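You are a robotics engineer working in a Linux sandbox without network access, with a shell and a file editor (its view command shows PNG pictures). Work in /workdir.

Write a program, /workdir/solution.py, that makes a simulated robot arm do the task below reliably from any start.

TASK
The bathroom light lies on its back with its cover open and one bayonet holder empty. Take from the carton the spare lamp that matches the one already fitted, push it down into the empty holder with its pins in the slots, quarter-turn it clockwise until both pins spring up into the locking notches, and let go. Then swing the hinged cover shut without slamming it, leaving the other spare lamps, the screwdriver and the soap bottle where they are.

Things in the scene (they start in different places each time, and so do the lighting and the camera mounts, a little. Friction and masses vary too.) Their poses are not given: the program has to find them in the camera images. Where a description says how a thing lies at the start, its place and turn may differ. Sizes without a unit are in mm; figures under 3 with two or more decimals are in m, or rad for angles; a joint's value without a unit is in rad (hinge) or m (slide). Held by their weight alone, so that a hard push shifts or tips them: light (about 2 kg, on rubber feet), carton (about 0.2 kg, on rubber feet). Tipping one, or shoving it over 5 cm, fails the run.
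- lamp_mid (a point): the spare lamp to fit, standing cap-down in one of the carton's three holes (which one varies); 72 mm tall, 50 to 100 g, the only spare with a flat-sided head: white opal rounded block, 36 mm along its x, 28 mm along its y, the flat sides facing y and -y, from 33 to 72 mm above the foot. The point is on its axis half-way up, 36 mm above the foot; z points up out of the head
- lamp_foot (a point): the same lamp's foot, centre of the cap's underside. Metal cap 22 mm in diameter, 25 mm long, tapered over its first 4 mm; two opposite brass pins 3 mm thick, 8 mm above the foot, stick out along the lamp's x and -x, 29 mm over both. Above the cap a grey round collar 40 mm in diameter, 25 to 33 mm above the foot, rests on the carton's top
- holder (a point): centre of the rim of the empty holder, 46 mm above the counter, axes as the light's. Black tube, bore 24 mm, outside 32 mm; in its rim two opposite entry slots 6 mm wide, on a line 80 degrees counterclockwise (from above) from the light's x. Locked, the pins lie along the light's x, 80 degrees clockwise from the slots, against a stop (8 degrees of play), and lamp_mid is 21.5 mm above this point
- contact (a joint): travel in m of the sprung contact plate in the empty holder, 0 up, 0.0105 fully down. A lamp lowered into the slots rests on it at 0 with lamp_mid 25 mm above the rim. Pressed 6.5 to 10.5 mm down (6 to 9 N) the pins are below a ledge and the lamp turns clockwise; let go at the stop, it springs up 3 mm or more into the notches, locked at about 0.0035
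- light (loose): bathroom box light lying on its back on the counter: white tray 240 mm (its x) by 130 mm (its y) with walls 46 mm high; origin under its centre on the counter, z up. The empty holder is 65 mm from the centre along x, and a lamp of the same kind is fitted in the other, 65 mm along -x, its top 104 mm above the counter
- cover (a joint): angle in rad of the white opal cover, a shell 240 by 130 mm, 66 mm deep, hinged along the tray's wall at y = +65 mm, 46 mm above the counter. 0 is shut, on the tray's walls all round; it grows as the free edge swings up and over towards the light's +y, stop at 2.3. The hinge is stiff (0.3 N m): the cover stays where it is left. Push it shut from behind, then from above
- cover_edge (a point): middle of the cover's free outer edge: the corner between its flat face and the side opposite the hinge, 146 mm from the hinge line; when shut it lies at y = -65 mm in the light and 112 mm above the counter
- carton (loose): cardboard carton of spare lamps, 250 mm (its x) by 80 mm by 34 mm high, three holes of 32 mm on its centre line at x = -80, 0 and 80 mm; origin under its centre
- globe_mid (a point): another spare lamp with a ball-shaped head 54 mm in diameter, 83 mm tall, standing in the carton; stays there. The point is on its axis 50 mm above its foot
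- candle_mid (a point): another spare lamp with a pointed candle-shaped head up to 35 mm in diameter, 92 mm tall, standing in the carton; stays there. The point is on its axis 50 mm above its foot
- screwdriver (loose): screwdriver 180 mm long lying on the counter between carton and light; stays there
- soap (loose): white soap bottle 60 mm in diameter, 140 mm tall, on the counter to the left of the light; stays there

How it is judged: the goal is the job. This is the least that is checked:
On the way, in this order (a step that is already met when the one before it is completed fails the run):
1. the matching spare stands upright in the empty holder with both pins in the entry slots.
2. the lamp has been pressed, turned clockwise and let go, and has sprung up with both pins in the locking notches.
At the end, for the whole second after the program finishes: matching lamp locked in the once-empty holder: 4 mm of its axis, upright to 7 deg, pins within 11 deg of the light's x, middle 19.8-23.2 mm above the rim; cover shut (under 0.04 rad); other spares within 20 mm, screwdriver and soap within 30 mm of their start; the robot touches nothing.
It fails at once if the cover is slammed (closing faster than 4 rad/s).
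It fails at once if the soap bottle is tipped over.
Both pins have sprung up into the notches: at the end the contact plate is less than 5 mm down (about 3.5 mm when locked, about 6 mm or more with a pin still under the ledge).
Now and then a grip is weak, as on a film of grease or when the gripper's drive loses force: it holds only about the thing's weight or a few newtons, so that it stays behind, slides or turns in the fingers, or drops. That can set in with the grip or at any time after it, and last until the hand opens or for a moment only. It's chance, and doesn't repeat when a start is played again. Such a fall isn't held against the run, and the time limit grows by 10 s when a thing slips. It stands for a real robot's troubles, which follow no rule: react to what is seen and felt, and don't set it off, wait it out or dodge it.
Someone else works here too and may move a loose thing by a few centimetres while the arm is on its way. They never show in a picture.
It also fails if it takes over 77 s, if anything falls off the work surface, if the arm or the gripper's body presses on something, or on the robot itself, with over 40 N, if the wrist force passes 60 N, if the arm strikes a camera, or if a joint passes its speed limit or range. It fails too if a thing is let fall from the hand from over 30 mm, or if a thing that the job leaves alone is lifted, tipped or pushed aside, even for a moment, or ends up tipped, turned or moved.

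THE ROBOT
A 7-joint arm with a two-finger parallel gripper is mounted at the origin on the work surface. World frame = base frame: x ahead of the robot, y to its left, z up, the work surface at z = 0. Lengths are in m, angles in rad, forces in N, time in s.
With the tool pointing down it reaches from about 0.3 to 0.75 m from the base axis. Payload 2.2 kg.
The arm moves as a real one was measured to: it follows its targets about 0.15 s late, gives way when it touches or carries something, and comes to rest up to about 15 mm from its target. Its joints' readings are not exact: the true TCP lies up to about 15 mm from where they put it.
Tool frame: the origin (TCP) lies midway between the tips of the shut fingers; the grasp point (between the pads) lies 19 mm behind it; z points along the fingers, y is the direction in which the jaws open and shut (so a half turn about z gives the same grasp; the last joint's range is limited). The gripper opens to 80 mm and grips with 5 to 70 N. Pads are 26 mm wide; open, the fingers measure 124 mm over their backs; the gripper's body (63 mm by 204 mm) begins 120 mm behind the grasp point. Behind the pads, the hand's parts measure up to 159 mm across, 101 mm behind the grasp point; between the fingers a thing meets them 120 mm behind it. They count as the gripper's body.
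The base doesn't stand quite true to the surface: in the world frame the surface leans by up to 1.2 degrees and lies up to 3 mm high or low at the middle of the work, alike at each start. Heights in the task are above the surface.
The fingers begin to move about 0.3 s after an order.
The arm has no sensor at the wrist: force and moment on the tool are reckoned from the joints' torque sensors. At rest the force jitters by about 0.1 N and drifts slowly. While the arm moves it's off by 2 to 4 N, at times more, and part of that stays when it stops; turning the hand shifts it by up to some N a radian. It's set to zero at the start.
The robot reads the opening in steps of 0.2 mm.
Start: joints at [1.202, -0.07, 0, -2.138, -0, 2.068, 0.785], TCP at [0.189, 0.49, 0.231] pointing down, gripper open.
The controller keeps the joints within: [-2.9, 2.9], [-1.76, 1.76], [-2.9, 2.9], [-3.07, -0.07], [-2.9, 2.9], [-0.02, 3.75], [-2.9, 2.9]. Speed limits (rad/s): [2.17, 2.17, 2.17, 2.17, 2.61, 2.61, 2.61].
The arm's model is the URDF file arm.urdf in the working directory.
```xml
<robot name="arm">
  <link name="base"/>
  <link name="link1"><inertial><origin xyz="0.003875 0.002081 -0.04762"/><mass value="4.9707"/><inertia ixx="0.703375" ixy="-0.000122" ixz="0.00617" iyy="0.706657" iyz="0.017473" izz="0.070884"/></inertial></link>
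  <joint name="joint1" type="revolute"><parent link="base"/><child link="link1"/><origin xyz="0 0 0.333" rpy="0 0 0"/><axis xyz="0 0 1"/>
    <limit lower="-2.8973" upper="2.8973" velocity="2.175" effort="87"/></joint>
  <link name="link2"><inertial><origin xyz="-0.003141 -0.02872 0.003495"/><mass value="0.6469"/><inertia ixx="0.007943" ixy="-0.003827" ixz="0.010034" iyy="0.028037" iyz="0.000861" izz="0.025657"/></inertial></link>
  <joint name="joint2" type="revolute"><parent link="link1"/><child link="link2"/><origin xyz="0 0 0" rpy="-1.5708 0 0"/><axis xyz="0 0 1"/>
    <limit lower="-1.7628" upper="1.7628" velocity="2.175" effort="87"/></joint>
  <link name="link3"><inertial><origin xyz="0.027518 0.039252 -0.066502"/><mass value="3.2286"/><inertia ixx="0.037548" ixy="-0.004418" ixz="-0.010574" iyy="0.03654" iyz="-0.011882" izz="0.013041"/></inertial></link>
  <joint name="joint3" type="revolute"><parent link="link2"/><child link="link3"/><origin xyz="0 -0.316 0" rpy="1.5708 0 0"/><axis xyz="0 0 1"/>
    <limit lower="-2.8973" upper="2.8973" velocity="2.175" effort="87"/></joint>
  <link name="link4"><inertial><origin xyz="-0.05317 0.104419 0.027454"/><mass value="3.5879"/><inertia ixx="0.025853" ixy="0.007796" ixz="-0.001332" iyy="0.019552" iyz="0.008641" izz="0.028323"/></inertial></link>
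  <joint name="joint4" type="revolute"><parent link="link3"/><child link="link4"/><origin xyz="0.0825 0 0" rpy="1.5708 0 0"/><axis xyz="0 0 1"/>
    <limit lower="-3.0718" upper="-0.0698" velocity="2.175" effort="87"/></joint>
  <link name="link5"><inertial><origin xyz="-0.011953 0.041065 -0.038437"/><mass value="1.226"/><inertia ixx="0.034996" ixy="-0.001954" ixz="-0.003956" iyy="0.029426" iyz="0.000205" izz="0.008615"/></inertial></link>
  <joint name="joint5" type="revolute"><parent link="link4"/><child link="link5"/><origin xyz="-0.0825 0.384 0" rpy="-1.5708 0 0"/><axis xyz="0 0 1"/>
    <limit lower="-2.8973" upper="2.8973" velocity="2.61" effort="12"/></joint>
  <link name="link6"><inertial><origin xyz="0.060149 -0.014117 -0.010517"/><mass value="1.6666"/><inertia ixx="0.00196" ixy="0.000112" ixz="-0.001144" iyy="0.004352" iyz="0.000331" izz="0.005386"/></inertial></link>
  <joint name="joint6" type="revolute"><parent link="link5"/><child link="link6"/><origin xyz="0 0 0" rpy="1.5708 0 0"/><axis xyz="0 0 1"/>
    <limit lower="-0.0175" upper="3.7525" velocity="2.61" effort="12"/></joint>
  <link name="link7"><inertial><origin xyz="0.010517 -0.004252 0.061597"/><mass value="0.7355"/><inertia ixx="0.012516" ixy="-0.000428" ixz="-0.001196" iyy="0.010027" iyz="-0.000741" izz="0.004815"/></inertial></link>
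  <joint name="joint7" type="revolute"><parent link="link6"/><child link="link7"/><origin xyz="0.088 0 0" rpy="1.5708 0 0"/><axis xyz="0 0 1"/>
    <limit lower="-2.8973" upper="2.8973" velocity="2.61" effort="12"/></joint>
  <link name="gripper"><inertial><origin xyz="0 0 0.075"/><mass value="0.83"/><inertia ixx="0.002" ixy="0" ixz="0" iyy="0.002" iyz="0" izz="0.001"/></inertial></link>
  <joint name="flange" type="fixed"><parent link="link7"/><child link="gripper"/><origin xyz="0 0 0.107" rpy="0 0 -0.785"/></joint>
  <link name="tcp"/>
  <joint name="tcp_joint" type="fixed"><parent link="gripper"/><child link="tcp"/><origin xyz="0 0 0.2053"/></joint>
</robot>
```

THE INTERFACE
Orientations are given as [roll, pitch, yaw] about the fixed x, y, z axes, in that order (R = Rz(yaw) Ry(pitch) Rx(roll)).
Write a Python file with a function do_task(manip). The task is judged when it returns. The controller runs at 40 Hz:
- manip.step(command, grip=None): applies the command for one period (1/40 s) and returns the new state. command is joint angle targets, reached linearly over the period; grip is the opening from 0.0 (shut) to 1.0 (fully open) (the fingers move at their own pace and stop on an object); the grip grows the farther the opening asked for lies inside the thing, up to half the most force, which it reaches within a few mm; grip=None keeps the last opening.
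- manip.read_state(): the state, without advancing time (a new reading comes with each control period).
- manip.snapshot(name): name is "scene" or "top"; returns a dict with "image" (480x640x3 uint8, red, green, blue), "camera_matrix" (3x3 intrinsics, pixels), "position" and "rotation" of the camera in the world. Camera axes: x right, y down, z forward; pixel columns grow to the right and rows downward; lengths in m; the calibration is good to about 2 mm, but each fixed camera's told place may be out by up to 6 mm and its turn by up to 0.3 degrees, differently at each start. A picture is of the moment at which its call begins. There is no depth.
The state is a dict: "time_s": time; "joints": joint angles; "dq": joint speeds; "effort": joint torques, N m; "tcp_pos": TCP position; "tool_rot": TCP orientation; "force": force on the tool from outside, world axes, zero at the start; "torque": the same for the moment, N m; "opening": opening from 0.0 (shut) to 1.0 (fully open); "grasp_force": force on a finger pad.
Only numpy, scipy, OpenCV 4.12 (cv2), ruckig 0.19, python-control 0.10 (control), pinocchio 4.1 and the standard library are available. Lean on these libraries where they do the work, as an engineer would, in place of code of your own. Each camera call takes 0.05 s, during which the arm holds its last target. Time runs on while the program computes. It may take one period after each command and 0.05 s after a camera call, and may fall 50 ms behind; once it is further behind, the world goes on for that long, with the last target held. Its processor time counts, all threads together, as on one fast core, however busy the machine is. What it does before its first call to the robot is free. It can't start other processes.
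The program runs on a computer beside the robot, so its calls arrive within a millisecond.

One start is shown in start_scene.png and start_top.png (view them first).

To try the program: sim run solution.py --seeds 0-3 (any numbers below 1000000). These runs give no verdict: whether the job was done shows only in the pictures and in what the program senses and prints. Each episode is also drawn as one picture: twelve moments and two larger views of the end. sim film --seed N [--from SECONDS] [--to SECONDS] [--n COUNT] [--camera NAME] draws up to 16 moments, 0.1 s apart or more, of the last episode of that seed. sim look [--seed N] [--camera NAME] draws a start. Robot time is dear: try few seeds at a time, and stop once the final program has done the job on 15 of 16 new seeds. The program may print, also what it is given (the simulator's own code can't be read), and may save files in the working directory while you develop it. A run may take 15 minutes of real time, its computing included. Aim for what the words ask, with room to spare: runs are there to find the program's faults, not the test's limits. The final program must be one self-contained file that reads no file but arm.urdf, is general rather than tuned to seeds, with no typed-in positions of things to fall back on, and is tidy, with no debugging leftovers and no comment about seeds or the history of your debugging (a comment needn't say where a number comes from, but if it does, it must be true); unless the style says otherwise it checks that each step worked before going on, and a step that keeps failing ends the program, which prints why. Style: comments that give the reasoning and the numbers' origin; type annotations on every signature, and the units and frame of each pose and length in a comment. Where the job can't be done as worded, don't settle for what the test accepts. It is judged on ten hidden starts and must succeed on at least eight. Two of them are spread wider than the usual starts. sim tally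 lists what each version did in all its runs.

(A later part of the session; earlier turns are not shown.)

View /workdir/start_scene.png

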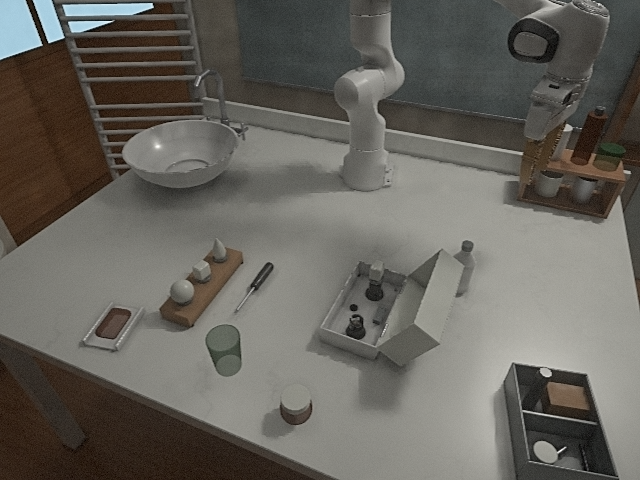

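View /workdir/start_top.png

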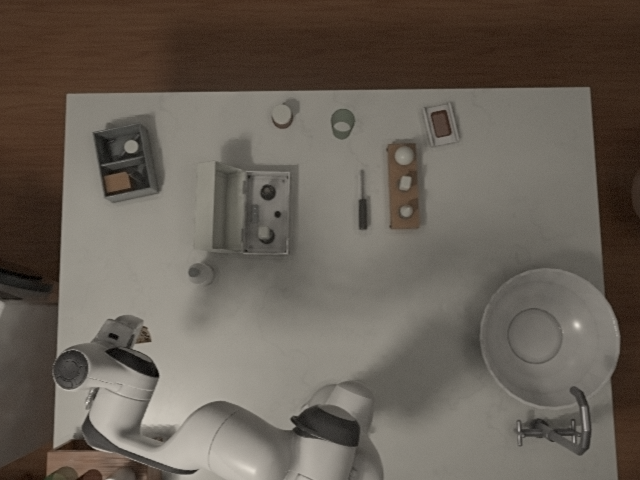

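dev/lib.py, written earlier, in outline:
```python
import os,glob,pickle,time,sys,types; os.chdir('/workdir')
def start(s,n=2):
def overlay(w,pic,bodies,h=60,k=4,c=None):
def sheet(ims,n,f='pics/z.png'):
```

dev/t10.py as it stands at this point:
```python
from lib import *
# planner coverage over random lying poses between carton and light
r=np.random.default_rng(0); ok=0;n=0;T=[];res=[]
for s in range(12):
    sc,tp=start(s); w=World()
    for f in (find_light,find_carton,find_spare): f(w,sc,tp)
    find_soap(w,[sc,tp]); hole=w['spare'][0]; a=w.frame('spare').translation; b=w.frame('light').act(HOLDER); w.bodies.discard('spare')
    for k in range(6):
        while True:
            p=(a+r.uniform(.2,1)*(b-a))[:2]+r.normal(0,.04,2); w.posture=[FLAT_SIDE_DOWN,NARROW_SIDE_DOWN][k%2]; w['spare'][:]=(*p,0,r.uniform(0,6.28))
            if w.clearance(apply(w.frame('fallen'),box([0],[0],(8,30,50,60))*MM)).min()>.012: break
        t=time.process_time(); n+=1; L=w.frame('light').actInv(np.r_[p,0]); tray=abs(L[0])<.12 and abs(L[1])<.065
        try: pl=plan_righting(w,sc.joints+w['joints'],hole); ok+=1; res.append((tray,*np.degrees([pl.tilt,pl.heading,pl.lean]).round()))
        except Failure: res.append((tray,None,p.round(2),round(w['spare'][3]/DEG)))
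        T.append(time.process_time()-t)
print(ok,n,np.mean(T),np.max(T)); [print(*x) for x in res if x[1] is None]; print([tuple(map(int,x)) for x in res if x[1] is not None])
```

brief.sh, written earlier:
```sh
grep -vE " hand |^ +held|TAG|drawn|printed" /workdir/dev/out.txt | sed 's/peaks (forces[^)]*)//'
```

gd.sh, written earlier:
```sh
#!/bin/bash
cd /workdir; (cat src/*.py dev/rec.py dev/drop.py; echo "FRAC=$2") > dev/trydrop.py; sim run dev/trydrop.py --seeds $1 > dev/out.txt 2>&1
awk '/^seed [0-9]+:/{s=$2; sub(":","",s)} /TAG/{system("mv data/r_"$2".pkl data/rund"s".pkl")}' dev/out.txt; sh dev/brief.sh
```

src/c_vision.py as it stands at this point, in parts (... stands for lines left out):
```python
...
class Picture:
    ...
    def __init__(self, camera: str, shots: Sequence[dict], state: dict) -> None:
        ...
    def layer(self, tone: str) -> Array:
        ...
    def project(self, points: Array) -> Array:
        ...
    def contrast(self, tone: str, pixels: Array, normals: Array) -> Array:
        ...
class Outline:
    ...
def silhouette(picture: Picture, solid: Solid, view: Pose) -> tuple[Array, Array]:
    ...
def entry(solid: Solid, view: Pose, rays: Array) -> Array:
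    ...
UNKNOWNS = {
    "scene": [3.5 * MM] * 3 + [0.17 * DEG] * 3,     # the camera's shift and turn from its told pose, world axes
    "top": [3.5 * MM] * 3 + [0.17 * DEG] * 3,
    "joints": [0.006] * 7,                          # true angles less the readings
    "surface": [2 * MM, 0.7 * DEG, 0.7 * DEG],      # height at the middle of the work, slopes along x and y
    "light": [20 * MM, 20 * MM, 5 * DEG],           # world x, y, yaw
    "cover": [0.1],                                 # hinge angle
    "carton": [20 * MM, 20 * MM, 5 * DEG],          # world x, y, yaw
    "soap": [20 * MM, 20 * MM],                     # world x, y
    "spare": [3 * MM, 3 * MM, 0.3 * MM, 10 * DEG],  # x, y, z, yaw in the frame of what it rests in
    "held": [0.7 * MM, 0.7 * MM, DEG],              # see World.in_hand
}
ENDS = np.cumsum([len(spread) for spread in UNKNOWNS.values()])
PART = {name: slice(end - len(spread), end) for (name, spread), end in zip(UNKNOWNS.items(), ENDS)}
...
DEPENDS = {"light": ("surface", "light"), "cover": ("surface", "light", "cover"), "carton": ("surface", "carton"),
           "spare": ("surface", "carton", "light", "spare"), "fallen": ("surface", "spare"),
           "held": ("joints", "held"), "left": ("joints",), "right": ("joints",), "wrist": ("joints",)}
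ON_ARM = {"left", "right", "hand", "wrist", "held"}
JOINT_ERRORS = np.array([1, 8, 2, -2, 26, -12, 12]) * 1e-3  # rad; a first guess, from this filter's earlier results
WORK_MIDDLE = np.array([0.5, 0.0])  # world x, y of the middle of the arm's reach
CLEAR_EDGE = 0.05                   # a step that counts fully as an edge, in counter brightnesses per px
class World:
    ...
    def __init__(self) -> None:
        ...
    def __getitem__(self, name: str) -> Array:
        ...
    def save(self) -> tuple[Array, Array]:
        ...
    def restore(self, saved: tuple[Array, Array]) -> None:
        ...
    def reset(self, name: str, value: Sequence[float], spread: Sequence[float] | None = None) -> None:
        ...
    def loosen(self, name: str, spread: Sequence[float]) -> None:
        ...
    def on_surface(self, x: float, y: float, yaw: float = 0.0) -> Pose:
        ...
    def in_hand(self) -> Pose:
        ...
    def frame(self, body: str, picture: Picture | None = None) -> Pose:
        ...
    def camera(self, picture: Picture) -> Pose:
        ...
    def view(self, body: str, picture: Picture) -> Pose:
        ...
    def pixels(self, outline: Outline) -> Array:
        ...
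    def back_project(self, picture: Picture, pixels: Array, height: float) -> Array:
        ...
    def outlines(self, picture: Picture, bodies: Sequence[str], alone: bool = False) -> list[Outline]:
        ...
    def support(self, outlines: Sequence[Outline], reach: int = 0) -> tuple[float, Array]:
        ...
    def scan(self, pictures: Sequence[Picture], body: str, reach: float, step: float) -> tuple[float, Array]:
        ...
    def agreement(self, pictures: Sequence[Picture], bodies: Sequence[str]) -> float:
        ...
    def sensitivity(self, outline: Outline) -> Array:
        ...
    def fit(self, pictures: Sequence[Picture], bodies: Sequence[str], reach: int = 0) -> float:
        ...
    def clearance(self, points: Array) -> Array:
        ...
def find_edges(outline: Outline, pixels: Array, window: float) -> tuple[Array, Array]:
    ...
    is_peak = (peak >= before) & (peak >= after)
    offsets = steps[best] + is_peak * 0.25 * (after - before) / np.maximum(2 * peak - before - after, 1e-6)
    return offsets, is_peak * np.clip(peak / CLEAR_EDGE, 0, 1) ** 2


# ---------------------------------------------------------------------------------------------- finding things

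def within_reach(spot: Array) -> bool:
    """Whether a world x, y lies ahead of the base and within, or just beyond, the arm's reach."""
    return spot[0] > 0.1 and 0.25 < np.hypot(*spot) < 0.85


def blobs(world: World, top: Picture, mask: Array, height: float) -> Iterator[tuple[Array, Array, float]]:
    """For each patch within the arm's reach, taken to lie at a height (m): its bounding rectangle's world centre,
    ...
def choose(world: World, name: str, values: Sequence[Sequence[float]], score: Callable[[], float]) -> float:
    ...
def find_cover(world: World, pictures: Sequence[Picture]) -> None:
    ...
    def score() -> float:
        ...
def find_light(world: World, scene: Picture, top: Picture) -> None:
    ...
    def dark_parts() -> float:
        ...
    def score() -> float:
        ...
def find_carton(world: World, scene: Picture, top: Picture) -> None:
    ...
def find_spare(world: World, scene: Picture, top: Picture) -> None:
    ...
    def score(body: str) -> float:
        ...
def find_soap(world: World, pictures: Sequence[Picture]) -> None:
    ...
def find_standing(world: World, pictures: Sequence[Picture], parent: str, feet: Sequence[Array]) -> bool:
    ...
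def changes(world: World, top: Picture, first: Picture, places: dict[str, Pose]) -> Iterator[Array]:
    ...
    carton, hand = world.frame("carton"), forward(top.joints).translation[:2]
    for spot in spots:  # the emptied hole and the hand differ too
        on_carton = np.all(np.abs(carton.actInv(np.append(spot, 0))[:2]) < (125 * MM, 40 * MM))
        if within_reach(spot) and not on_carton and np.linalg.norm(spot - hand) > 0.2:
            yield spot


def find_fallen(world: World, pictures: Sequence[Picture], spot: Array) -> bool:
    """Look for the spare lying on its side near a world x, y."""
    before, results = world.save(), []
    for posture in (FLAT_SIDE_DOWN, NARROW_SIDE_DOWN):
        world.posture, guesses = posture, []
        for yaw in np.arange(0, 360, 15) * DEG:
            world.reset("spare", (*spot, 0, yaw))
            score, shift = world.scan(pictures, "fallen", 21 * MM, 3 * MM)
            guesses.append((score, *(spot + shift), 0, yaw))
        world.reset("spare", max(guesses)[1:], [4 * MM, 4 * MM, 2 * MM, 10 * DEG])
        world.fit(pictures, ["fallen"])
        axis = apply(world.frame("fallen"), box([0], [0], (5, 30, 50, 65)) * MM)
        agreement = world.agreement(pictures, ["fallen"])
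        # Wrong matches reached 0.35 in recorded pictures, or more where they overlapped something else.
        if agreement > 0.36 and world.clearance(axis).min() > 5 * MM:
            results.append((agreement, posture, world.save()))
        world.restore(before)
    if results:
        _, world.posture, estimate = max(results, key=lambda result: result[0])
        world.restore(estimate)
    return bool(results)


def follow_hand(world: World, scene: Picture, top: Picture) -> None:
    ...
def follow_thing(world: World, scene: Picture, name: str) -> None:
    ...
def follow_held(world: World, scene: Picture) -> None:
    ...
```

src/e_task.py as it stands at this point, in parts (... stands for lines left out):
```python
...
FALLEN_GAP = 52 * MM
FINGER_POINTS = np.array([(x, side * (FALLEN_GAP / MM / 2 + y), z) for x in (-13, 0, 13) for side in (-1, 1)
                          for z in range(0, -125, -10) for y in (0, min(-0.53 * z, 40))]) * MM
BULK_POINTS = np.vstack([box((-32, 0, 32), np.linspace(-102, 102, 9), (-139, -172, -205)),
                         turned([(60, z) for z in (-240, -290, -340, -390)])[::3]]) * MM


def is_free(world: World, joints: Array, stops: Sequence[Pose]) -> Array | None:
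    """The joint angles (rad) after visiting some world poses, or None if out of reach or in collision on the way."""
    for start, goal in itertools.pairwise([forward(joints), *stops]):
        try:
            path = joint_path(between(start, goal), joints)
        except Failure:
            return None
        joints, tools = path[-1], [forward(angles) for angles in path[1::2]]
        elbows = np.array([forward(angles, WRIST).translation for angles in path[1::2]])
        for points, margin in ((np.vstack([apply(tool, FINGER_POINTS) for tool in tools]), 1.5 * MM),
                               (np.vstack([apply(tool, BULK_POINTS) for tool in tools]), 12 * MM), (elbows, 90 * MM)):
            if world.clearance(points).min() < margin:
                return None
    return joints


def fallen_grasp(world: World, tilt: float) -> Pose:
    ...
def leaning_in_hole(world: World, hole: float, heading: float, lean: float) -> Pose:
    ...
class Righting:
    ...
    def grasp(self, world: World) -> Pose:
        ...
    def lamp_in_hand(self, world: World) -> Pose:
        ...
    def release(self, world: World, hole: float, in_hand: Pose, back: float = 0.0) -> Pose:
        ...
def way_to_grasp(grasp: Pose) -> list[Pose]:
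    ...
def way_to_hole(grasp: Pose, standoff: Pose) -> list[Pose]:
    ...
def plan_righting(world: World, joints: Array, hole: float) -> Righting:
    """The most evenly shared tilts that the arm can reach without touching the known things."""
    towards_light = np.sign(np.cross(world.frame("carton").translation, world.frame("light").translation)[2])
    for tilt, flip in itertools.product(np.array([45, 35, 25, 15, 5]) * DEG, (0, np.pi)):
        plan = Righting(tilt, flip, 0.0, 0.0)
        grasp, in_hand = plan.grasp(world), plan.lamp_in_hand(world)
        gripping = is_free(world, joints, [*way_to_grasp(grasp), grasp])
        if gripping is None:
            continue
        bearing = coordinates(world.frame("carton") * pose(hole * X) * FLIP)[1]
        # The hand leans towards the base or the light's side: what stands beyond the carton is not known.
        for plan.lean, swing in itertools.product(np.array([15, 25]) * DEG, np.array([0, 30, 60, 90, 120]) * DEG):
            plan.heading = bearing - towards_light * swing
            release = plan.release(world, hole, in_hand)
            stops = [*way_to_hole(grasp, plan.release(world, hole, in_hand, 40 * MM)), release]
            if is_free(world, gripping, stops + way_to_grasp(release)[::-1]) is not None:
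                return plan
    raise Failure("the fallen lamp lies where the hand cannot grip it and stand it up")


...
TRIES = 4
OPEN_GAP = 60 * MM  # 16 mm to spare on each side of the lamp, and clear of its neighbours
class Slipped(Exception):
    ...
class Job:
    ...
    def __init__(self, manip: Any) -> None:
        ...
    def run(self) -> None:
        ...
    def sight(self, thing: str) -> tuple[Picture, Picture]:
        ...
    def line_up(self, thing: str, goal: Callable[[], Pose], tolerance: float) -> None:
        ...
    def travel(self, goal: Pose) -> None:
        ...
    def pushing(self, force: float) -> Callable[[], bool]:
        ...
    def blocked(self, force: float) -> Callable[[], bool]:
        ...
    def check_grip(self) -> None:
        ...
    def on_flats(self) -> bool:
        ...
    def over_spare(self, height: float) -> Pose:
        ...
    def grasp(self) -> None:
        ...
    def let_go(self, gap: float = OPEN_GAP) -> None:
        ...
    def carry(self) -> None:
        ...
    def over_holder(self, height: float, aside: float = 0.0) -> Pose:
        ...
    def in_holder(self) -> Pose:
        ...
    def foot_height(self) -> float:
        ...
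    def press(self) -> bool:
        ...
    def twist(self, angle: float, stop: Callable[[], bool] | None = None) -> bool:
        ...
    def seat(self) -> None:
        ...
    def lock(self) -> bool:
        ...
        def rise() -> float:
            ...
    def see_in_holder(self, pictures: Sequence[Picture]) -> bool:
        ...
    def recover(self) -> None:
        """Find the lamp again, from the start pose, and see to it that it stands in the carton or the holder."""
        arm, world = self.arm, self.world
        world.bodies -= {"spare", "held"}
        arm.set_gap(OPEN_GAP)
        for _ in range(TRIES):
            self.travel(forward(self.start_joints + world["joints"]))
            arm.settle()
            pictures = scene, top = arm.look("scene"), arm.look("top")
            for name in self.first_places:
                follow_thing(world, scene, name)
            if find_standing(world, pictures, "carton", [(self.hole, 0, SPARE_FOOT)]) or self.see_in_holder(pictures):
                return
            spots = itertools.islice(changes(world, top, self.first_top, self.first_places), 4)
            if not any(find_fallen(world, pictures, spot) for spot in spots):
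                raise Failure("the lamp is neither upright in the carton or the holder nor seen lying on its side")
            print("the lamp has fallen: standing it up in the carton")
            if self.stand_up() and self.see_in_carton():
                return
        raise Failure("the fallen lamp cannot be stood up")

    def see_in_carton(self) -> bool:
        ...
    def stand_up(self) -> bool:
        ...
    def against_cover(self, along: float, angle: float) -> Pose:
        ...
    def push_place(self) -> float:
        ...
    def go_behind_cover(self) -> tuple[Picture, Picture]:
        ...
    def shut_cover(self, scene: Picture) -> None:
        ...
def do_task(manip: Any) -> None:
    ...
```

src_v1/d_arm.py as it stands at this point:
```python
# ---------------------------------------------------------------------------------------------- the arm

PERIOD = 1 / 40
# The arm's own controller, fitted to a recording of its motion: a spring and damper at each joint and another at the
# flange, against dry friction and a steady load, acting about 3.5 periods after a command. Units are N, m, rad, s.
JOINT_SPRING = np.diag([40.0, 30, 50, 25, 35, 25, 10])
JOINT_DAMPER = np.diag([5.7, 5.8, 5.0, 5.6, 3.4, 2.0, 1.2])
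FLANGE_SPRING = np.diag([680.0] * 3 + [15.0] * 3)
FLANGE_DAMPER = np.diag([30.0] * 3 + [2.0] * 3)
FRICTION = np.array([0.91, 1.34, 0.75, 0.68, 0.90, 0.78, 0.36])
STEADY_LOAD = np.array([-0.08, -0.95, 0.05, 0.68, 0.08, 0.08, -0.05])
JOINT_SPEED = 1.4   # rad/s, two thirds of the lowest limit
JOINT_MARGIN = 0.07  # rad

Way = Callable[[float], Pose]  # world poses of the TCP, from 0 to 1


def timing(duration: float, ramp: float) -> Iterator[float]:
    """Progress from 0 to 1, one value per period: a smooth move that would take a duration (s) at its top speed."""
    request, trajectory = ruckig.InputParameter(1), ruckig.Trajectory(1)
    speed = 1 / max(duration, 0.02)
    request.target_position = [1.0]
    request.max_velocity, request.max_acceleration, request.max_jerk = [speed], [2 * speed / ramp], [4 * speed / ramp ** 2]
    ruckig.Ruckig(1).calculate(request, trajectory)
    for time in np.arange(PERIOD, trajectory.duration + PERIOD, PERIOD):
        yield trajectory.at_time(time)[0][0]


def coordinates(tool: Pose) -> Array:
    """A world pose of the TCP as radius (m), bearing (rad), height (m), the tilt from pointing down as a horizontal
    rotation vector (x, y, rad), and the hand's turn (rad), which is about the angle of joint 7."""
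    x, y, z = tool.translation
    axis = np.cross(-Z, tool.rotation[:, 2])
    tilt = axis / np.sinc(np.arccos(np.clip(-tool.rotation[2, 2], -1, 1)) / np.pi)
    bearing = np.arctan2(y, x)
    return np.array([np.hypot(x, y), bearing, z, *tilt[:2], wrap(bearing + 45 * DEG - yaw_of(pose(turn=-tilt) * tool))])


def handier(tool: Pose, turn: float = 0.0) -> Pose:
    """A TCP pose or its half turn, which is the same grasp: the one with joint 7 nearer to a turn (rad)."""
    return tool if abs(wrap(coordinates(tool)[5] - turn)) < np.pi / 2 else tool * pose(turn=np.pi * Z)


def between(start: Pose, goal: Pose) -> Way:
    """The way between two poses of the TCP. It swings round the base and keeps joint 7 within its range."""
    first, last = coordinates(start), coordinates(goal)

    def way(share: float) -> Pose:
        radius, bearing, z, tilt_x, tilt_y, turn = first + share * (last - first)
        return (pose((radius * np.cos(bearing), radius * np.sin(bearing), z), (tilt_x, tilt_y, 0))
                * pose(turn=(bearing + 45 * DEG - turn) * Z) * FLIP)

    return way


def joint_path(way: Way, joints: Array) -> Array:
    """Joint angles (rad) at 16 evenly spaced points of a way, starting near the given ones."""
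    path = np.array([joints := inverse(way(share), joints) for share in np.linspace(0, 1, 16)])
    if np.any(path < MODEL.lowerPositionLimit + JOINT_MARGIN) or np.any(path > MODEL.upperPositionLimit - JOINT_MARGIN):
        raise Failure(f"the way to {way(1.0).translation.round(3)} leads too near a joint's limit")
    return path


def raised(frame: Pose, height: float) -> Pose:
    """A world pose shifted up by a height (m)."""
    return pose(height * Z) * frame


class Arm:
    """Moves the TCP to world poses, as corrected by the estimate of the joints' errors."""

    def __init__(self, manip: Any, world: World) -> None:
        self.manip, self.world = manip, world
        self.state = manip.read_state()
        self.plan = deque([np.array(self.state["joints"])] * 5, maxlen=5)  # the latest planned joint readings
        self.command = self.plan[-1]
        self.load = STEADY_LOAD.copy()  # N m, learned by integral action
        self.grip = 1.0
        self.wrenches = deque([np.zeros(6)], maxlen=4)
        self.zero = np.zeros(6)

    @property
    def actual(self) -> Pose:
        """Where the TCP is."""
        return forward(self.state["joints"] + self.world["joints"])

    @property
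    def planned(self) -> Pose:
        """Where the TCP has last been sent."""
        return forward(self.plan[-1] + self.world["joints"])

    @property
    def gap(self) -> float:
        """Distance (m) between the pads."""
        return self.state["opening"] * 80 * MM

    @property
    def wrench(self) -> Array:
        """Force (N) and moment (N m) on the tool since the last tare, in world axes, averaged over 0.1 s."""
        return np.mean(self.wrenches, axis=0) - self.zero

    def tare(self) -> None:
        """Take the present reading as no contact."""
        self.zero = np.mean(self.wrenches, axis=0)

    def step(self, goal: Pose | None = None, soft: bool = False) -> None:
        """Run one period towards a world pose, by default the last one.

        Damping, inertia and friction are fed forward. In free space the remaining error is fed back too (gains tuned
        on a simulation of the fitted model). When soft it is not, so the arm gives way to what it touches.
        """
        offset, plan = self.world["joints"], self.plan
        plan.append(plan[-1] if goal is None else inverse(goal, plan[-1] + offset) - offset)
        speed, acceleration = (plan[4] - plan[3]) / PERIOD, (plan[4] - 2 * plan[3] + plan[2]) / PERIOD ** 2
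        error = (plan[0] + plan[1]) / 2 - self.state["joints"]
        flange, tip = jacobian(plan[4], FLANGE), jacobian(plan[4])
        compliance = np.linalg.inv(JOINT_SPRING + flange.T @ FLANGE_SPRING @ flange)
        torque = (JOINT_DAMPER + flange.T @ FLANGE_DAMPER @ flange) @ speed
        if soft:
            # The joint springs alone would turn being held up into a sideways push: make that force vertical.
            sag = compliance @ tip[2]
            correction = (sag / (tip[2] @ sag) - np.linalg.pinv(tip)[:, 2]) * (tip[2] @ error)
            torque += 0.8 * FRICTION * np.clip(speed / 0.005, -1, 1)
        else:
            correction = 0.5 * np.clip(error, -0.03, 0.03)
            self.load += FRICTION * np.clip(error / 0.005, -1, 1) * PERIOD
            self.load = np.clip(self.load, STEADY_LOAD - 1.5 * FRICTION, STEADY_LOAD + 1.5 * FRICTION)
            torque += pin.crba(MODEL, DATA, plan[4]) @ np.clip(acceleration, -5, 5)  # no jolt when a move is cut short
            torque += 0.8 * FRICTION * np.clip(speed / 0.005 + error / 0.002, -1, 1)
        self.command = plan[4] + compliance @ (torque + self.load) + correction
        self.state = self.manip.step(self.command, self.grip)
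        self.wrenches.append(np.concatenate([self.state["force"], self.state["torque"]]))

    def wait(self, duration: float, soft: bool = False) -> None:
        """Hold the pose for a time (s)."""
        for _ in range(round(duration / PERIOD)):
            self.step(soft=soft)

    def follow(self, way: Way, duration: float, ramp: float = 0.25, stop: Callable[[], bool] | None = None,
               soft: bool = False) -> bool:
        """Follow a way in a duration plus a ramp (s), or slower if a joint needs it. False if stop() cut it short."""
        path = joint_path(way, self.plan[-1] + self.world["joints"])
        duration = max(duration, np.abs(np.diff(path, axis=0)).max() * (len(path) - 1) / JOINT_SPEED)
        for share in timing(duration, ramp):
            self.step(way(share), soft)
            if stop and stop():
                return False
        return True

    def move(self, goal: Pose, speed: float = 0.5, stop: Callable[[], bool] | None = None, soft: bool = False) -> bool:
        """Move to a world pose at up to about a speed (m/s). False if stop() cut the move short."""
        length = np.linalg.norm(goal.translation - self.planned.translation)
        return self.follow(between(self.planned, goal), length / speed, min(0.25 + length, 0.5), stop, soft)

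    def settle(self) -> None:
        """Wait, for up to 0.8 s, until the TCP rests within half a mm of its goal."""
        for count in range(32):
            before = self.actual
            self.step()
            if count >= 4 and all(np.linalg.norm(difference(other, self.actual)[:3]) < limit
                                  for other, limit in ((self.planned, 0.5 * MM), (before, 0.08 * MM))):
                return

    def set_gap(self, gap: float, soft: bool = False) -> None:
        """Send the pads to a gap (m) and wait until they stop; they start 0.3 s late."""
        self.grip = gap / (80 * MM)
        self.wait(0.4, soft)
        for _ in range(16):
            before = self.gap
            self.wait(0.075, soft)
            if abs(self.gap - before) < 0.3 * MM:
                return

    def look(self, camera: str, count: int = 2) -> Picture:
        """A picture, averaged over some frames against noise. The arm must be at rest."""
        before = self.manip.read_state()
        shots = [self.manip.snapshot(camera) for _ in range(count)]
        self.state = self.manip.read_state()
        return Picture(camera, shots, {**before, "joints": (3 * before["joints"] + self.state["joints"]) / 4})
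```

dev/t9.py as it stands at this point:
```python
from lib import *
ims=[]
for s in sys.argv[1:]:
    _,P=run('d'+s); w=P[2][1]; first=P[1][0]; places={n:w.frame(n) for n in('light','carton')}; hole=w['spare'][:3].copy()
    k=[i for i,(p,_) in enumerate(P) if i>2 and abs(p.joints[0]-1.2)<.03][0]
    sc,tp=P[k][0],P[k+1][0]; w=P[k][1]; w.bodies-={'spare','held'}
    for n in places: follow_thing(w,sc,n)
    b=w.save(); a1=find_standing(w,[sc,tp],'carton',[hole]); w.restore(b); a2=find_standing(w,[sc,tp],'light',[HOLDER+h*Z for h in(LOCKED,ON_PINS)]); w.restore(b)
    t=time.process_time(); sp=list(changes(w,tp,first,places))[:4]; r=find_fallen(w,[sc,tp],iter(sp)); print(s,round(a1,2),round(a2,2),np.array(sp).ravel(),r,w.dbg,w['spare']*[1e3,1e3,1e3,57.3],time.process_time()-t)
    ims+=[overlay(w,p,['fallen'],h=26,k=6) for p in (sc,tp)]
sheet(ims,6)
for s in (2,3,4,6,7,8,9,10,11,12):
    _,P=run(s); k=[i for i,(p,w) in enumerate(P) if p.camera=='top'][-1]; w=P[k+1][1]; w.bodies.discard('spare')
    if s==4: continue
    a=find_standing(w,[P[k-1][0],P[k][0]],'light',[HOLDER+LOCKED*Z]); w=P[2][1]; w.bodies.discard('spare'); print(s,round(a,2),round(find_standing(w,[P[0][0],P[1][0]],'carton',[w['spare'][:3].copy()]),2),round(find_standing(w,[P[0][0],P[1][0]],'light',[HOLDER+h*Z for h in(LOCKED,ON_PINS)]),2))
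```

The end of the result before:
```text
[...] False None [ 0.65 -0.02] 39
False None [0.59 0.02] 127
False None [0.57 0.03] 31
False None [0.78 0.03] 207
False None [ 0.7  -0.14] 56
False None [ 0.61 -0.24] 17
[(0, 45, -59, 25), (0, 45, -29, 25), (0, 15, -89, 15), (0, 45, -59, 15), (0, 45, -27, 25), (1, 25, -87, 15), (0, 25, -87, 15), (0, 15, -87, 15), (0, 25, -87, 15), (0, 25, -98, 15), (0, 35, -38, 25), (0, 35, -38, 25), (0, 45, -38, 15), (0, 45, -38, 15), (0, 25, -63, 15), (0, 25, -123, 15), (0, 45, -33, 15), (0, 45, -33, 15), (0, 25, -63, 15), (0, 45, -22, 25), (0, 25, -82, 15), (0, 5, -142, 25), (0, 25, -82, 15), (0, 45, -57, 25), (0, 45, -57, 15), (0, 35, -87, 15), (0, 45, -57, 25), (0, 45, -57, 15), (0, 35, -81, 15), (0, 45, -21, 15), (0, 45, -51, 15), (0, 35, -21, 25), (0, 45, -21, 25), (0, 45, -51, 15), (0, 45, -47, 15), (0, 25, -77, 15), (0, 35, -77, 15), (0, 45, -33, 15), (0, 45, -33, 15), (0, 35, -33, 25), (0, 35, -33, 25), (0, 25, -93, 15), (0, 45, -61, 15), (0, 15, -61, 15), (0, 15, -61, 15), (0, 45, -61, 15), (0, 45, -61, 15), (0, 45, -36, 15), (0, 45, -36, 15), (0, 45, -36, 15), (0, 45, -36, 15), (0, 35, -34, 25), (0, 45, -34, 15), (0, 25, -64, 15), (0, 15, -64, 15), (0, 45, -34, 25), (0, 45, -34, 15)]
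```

```bash
cd /workdir; dev/gd.sh 5-6 0.08; dev/gd.sh 7-8 0.25
```

```text
seed 5: ran (17.84 s, 1.34 s of it while the program computed)
  : {'wrist_N': 4.06, 'joint_speed': 0.56}
        8.6 grasp  25.97 [-2.65  1.95 -1.17]
    DROP at 0.08
    the lamp is not in the hand
        15.7 see_in_holder False [ -0.49  -0.15   9.03 -12.64]
    the lamp has fallen: standing it up in the carton
        fallen at [492.42 -96.02  -1.5   20.68]
    GRIP 8.5:35N/26.2 10.3:0N/28.3
seed 6: ran (25.56 s, 1.08 s of it while the program computed)
  : {'wrist_N': 4.25, 'joint_speed': 0.58}
        8.8 grasp  25.97 [-0.47 -0.93  0.5 ]
    DROP at 0.08
    the lamp is not in the hand
        14.9 see_in_holder False [80.02 -0.27  9.04 17.78]
    the lamp has fallen: standing it up in the carton
        fallen at [618.1    4.24  -0.64  73.32]
        [ 45.     0.   -20.53  15.  ]
    stopped: the way to [ 0.607 -0.227  0.095] leads too near a joint's limit
    GRIP 8.7:35N/26.2 10.1:0N/28.3 21.4:35N/33.7 21.7:3N/35.7
2 run
seed 7: ran (16.94 s, 1.17 s of it while the program computed)
  : {'wrist_N': 4.21, 'joint_speed': 0.56}
        8.8 grasp  25.97 [0.93 0.01 0.11]
    DROP at 0.25
    the lamp is not in the hand
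        15.1 see_in_holder False [  0.3    0.99   9.07 -13.3 ]
    stopped: the lamp is neither upright in the carton or the holder nor seen lying on its side
    GRIP 8.7:35N/26.0 10.5:0N/28.3
seed 8: ran (65.27 s, 2.04 s of it while the program computed)
  : {'wrist_N': 11.53, 'joint_speed': 0.6}; upsets: ['light was moved 16 mm at 10.8 s']
        9.0 grasp  26.16 [-0.86  1.74  1.48]
    DROP at 0.25
    the lamp is not in the hand
    the light has moved by 16 mm
        15.6 see_in_holder False [-1.54 -1.07  8.95 -7.01]
    the lamp has fallen: standing it up in the carton
        fallen at [704.71  48.64   0.19  93.28]
        [ 25.   180.   -93.06  15.  ]
        32.0 stand_up True
        32.9 see_in_carton True [ 0.44 -0.04  8.87  2.57]
        32.9 recover 
        39.5 grasp  26.36 [1.18 0.69 0.43]
        47.4 press True [ -0.08   0.17 -20.94] [-0.42  1.92 13.35]
        53.3 lock True [  0.53  -0.3  -12.91]
        56.2 see_in_holder True [63.05 -1.04 30.76 -4.92]
    the lamp is locked, -5 degrees from the light's x
    the cover is shut
        63.8 shut_cover  [13.1]
    GRIP 8.9:35N/26.2 10.6:0N/28.5 21.8:35N/33.7 29.6:0N/36.0 39.5:35N/26.4 52.8:0N/30.4 61.9:5N/0.4 62.3:0N/0.4
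2 run
```

```bash
cd /workdir; sed -i 's/" hand |^ +held|TAG/"TAG/' dev/brief.sh; cat > dev/t11.py <<'E'
from lib import *
ims=[]
for s in sys.argv[1:]:
    st,P=run('d'+s); k=[i for i,(p,_) in enumerate(P) if i>2 and abs(p.joints[0]-1.2)<.03][0]
    ims+=[overlay(P[k][1],P[k+i][0],[],h=120,k=2,c=c) for i,c in ((0,(260,270)),(1,(380,215)))]; print(st[-1][1])
sheet(ims,4)
E
python3 dev/t11.py 5 6 7 8; sim film --seed 8 --from 18 --to 33 --n 12
```

View /workdir/pics/z.png

```text
[ 1.21 -0.07 -0.01 -2.14 -0.    2.07  0.79]
[-0.47  0.13 -0.04 -2.42 -0.89  3.28  1.52]
[ 1.2  -0.07  0.   -2.14  0.    2.07  0.78]
[ 0.21  0.04 -0.01 -2.11 -0.01  2.23 -0.76]
picture: /workdir/pics/part_0_8.png
```

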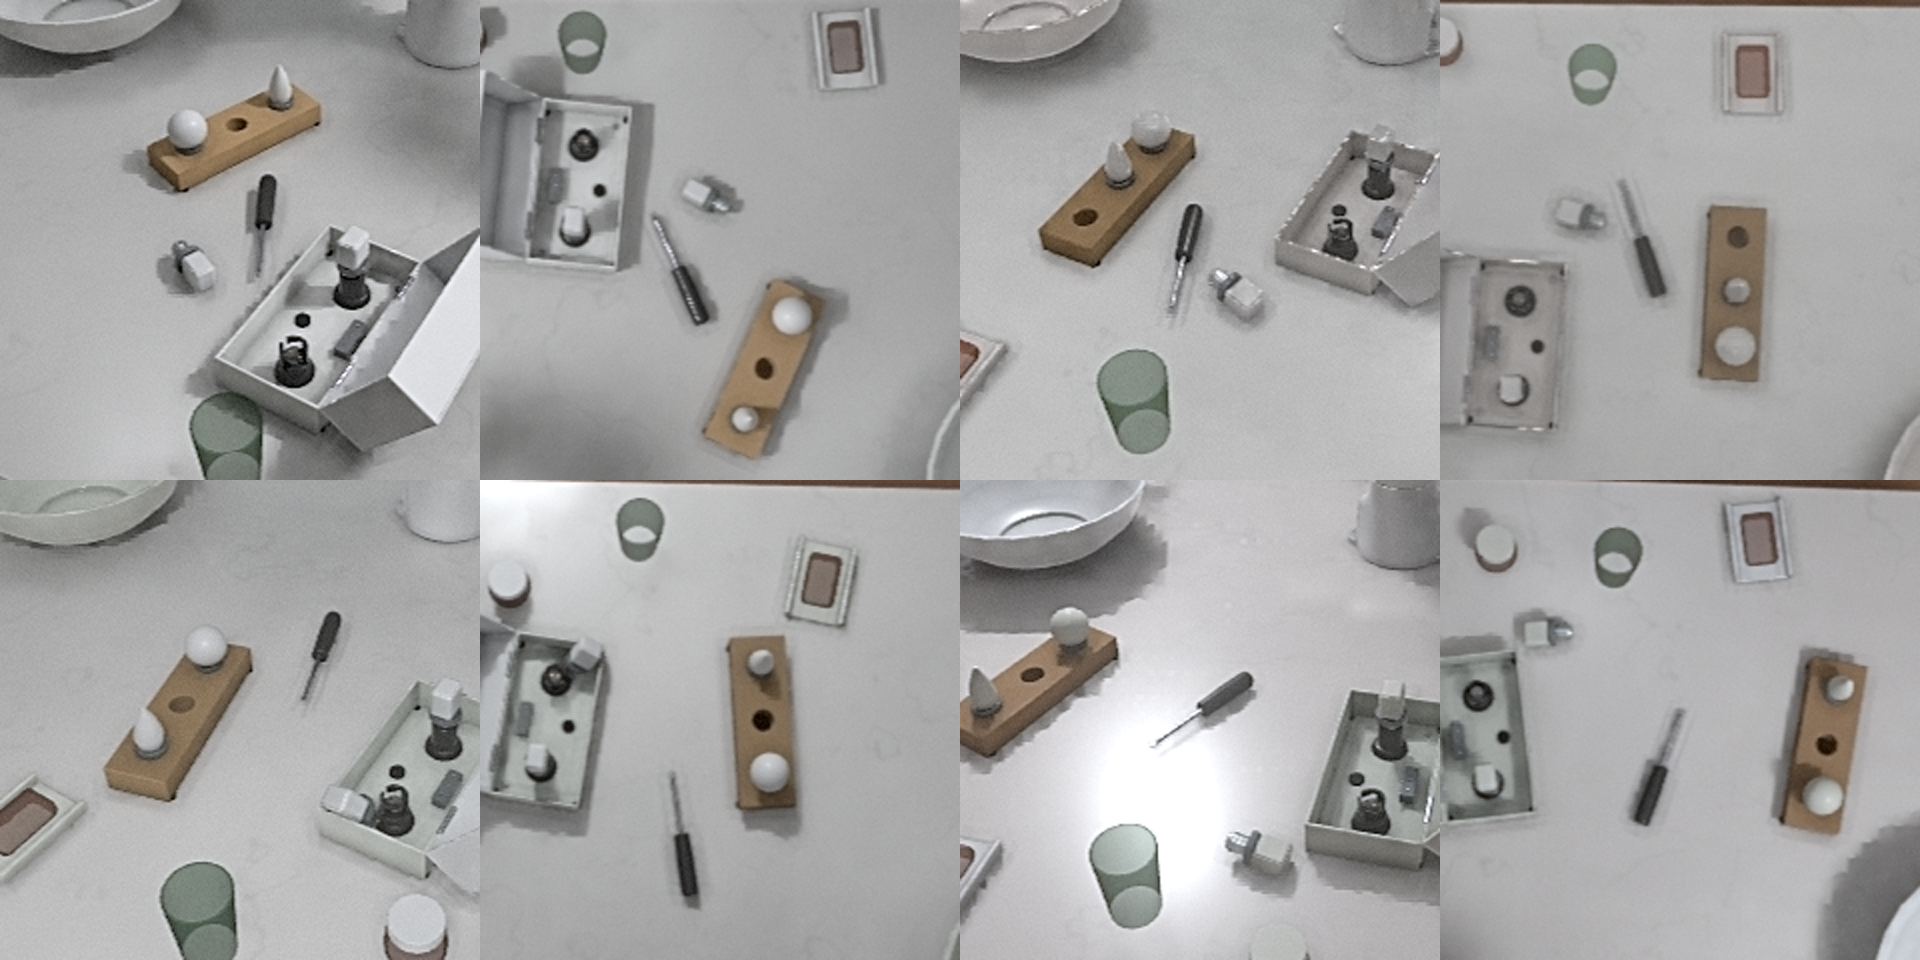

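```bash
cd /workdir; python3 - <<'E'
s=open('src/c_vision.py').read()
s=s.replace('''spot: Array) -> bool:
    """Look for the spare lying on its side near a world x, y."""''','''spots: Iterator[Array]) -> bool:
    """Look for the spare lying on its side near one of the first four spots (world x, y)."""''').replace("    for posture in (FLAT_SIDE_DOWN, NARROW_SIDE_DOWN):","    for spot, posture in itertools.product(itertools.islice(spots, 4), (FLAT_SIDE_DOWN, NARROW_SIDE_DOWN)):")
s=s.replace('''        # Wrong matches reached 0.35 in recorded pictures, or more where they overlapped something else.
        if agreement > 0.36 and world.clearance(axis).min() > 5 * MM:''','''        # Measured: right matches agree from about 0.4. Wrong ones that do as well overlap another thing or are dark.
        column, row = top.project(apply(world.view("fallen", top), np.array([[0, 0, 53 * MM]])))[0].round().astype(int)
        white = top.image[row - 2:row + 3, column - 2:column + 3].min() > 0.55
        if agreement > 0.37 and white and world.clearance(axis).min() > 5 * MM:''')
s=s.replace("def find_fallen(world: World, pictures: Sequence[Picture], spots","def find_fallen(world: World, scene: Picture, top: Picture, spots").replace('''    before, results = world.save(), []
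    for spot, posture''','''    before, pictures, results = world.save(), (scene, top), []
    for spot, posture''')
open('src/c_vision.py','w').write(s)
s=open('src/e_task.py').read()
s=s.replace('''            spots = itertools.islice(changes(world, top, self.first_top, self.first_places), 4)
            if not any(find_fallen(world, pictures, spot) for spot in spots):''','''            if not find_fallen(world, scene, top, changes(world, top, self.first_top, self.first_places)):''')
s=s.replace('''            path = joint_path(between(start, goal), joints)
        except Failure:
            return None
''','''            path = joint_path(between(start, goal), joints, 0.15)
        except Failure:
            return None
        # Near a straight wrist or elbow, the small corrections still to come would swing the joints far.
        if min(np.linalg.svd(np.delete(jacobian(angles), 2, axis=1), compute_uv=False)[-1] for angles in path) < 0.04:
            return None
''').replace("np.array([0, 30, 60, 90, 120])","np.array([45, 65, 25, 85, 0, 105, 125])").replace("def is_free","def try_out").replace("is_free(","try_out(")
open('src/e_task.py','w').write(s)
s=open('src/d_arm.py').read()
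s=s.replace('''def joint_path(way: Way, joints: Array) -> Array:
    """Joint angles (rad) at 16 evenly spaced points of a way, starting near the given ones."""''','''def joint_path(way: Way, joints: Array, margin: float = 0.07) -> Array:
    """Joint angles at 16 evenly spaced points of a way, starting near the given ones, a margin inside the limits; rad."""''').replace("JOINT_MARGIN = 0.07  # rad\n","").replace("JOINT_MARGIN","margin")
open('src/d_arm.py','w').write(s)
s=open('dev/t9.py').read().split("for s in (2,3,4")[0].replace("find_fallen(w,[sc,tp],iter(sp))","find_fallen(w,sc,tp,iter(sp))").replace("w.dbg,","").replace("round(a1,2),round(a2,2)","a1,a2")
open('dev/t9.py','w').write(s)
E
OMP_NUM_THREADS=1 python3 dev/t9.py 5 6 7 8 9 10;  OMP_NUM_THREADS=1 python3 dev/t10.py | head -1; dev/gd.sh 5-6 0.08; dev/gd.sh 10-11 0.15
```

```text
5 False False [ 0.52 -0.11  0.63 -0.14  0.58 -0.06  0.21  0.71] True [ 626.44 -124.82   -1.37   60.2 ] 0.4588452999999999
6 False False [ 0.61 -0.    0.15  0.8 ] True [618.13   3.95  -0.72  72.99] 0.22663669099999995
7 False False [0.64 0.09] False [  0.3    0.99   9.07 -13.3 ] 0.12125619999999993
the light has moved by 16 mm
8 False False [0.71 0.04 0.46 0.14 0.42 0.25 0.62 0.15] True [704.71  48.64   0.19  93.29] 0.41434412799999976
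9 False False [ 0.72  0.05  0.77  0.18  0.51 -0.38  0.54  0.05] False [-80.42   1.32   7.92 -57.21] 0.416083521
10 False False [ 0.75 -0.11] True [ 742.42 -101.87   -0.95   31.61] 0.11111859800000001
56 72 0.0934857333333333 0.2738588060000007
seed 5: ran (18.32 s, 1.82 s of it while the program computed)
  : {'wrist_N': 4.06, 'joint_speed': 0.56}
        8.6 grasp  25.97 [-2.1   0.99 -1.28]
    DROP at 0.08
    the lamp is not in the hand
        15.8 see_in_holder False [ -0.49  -0.15   9.03 -12.65]
    the lamp has fallen: standing it up in the carton
        fallen at [ 622.76 -126.12   -1.6    37.53]
    stopped: the fallen lamp lies where the hand cannot grip it and stand it up
    GRIP 8.5:35N/26.2 10.3:0N/28.3
seed 6: ran (80.65 s, 2.67 s of it while the program computed)
  : {'wrist_N': 13.42, 'joint_speed': 0.57}
        8.8 grasp  25.97 [-0.35 -0.46  1.34]
    DROP at 0.08
    the lamp is not in the hand
        14.9 see_in_holder False [80.02 -0.27  9.04 17.78]
    the lamp has fallen: standing it up in the carton
        fallen at [598.09  18.54  -0.34  90.48]
        [   5.    180.   -105.57   15.  ]
        31.1 stand_up True
        31.9 see_in_carton True [80.42 -0.92  9.39 83.39]
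        31.9 recover 
        37.4 grasp  26.94 [ 0.63 -0.18  0.74]
        44.9 press True [  0.01  -0.23 -26.63] [-0.06 -0.12 13.8 ]
        51.4 lock False [  0.97   0.77 -17.29]
        54.3 see_in_holder True [63.82 -0.81 31.56 -5.59]
    the lamp may not be locked: gripping it again
        62.0 grasp  26.16 [-1.51  0.64  0.69]
        63.2 press True [ -1.23  -0.66 -22.38] [-0.65 -0.42 12.88]
        67.3 lock True [ -0.66   0.35 -14.4 ]
        71.5 see_in_holder True [63.9  -0.45 31.58 -4.9 ]
    the lamp is locked, -5 degrees from the light's x
    the cover is shut
        79.1 shut_cover  [9.1]
    GRIP 8.7:35N/26.0 10.1:0N/28.3 21.6:35N/26.0 28.7:0N/28.3 37.3:34N/26.9 38.5:21N/26.7 50.9:0N/29.1 62.0:35N/26.2 66.8:0N/28.3 77.2:5N/0.4 77.7:0N/0.4
2 run
seed 10: ran (17.81 s, 1.03 s of it while the program computed)
  : {'wrist_N': 4.26, 'joint_speed': 0.44}
        9.1 grasp  25.97 [-1.74  0.1   0.68]
    DROP at 0.15
    the lamp is not in the hand
        16.0 see_in_holder False [-0.39  0.32  9.03 -6.84]
    stopped: the lamp is neither upright in the carton or the holder nor seen lying on its side
    GRIP 9.0:35N/26.0 10.8:0N/28.3
seed 11: ran (17.63 s, 1.38 s of it while the program computed)
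  : {'wrist_N': 4.23, 'joint_speed': 0.49}
        8.9 grasp  25.97 [-0.91 -0.14 -1.2 ]
    DROP at 0.15
    the lamp is not in the hand
        15.5 see_in_holder False [-80.54  -0.62   9.02   2.62]
    the lamp has fallen: standing it up in the carton
        fallen at [727.43 -12.39  -2.53  19.41]
    stopped: the fallen lamp lies where the hand cannot grip it and stand it up
    GRIP 8.8:35N/26.2 10.4:0N/28.3
2 run
```

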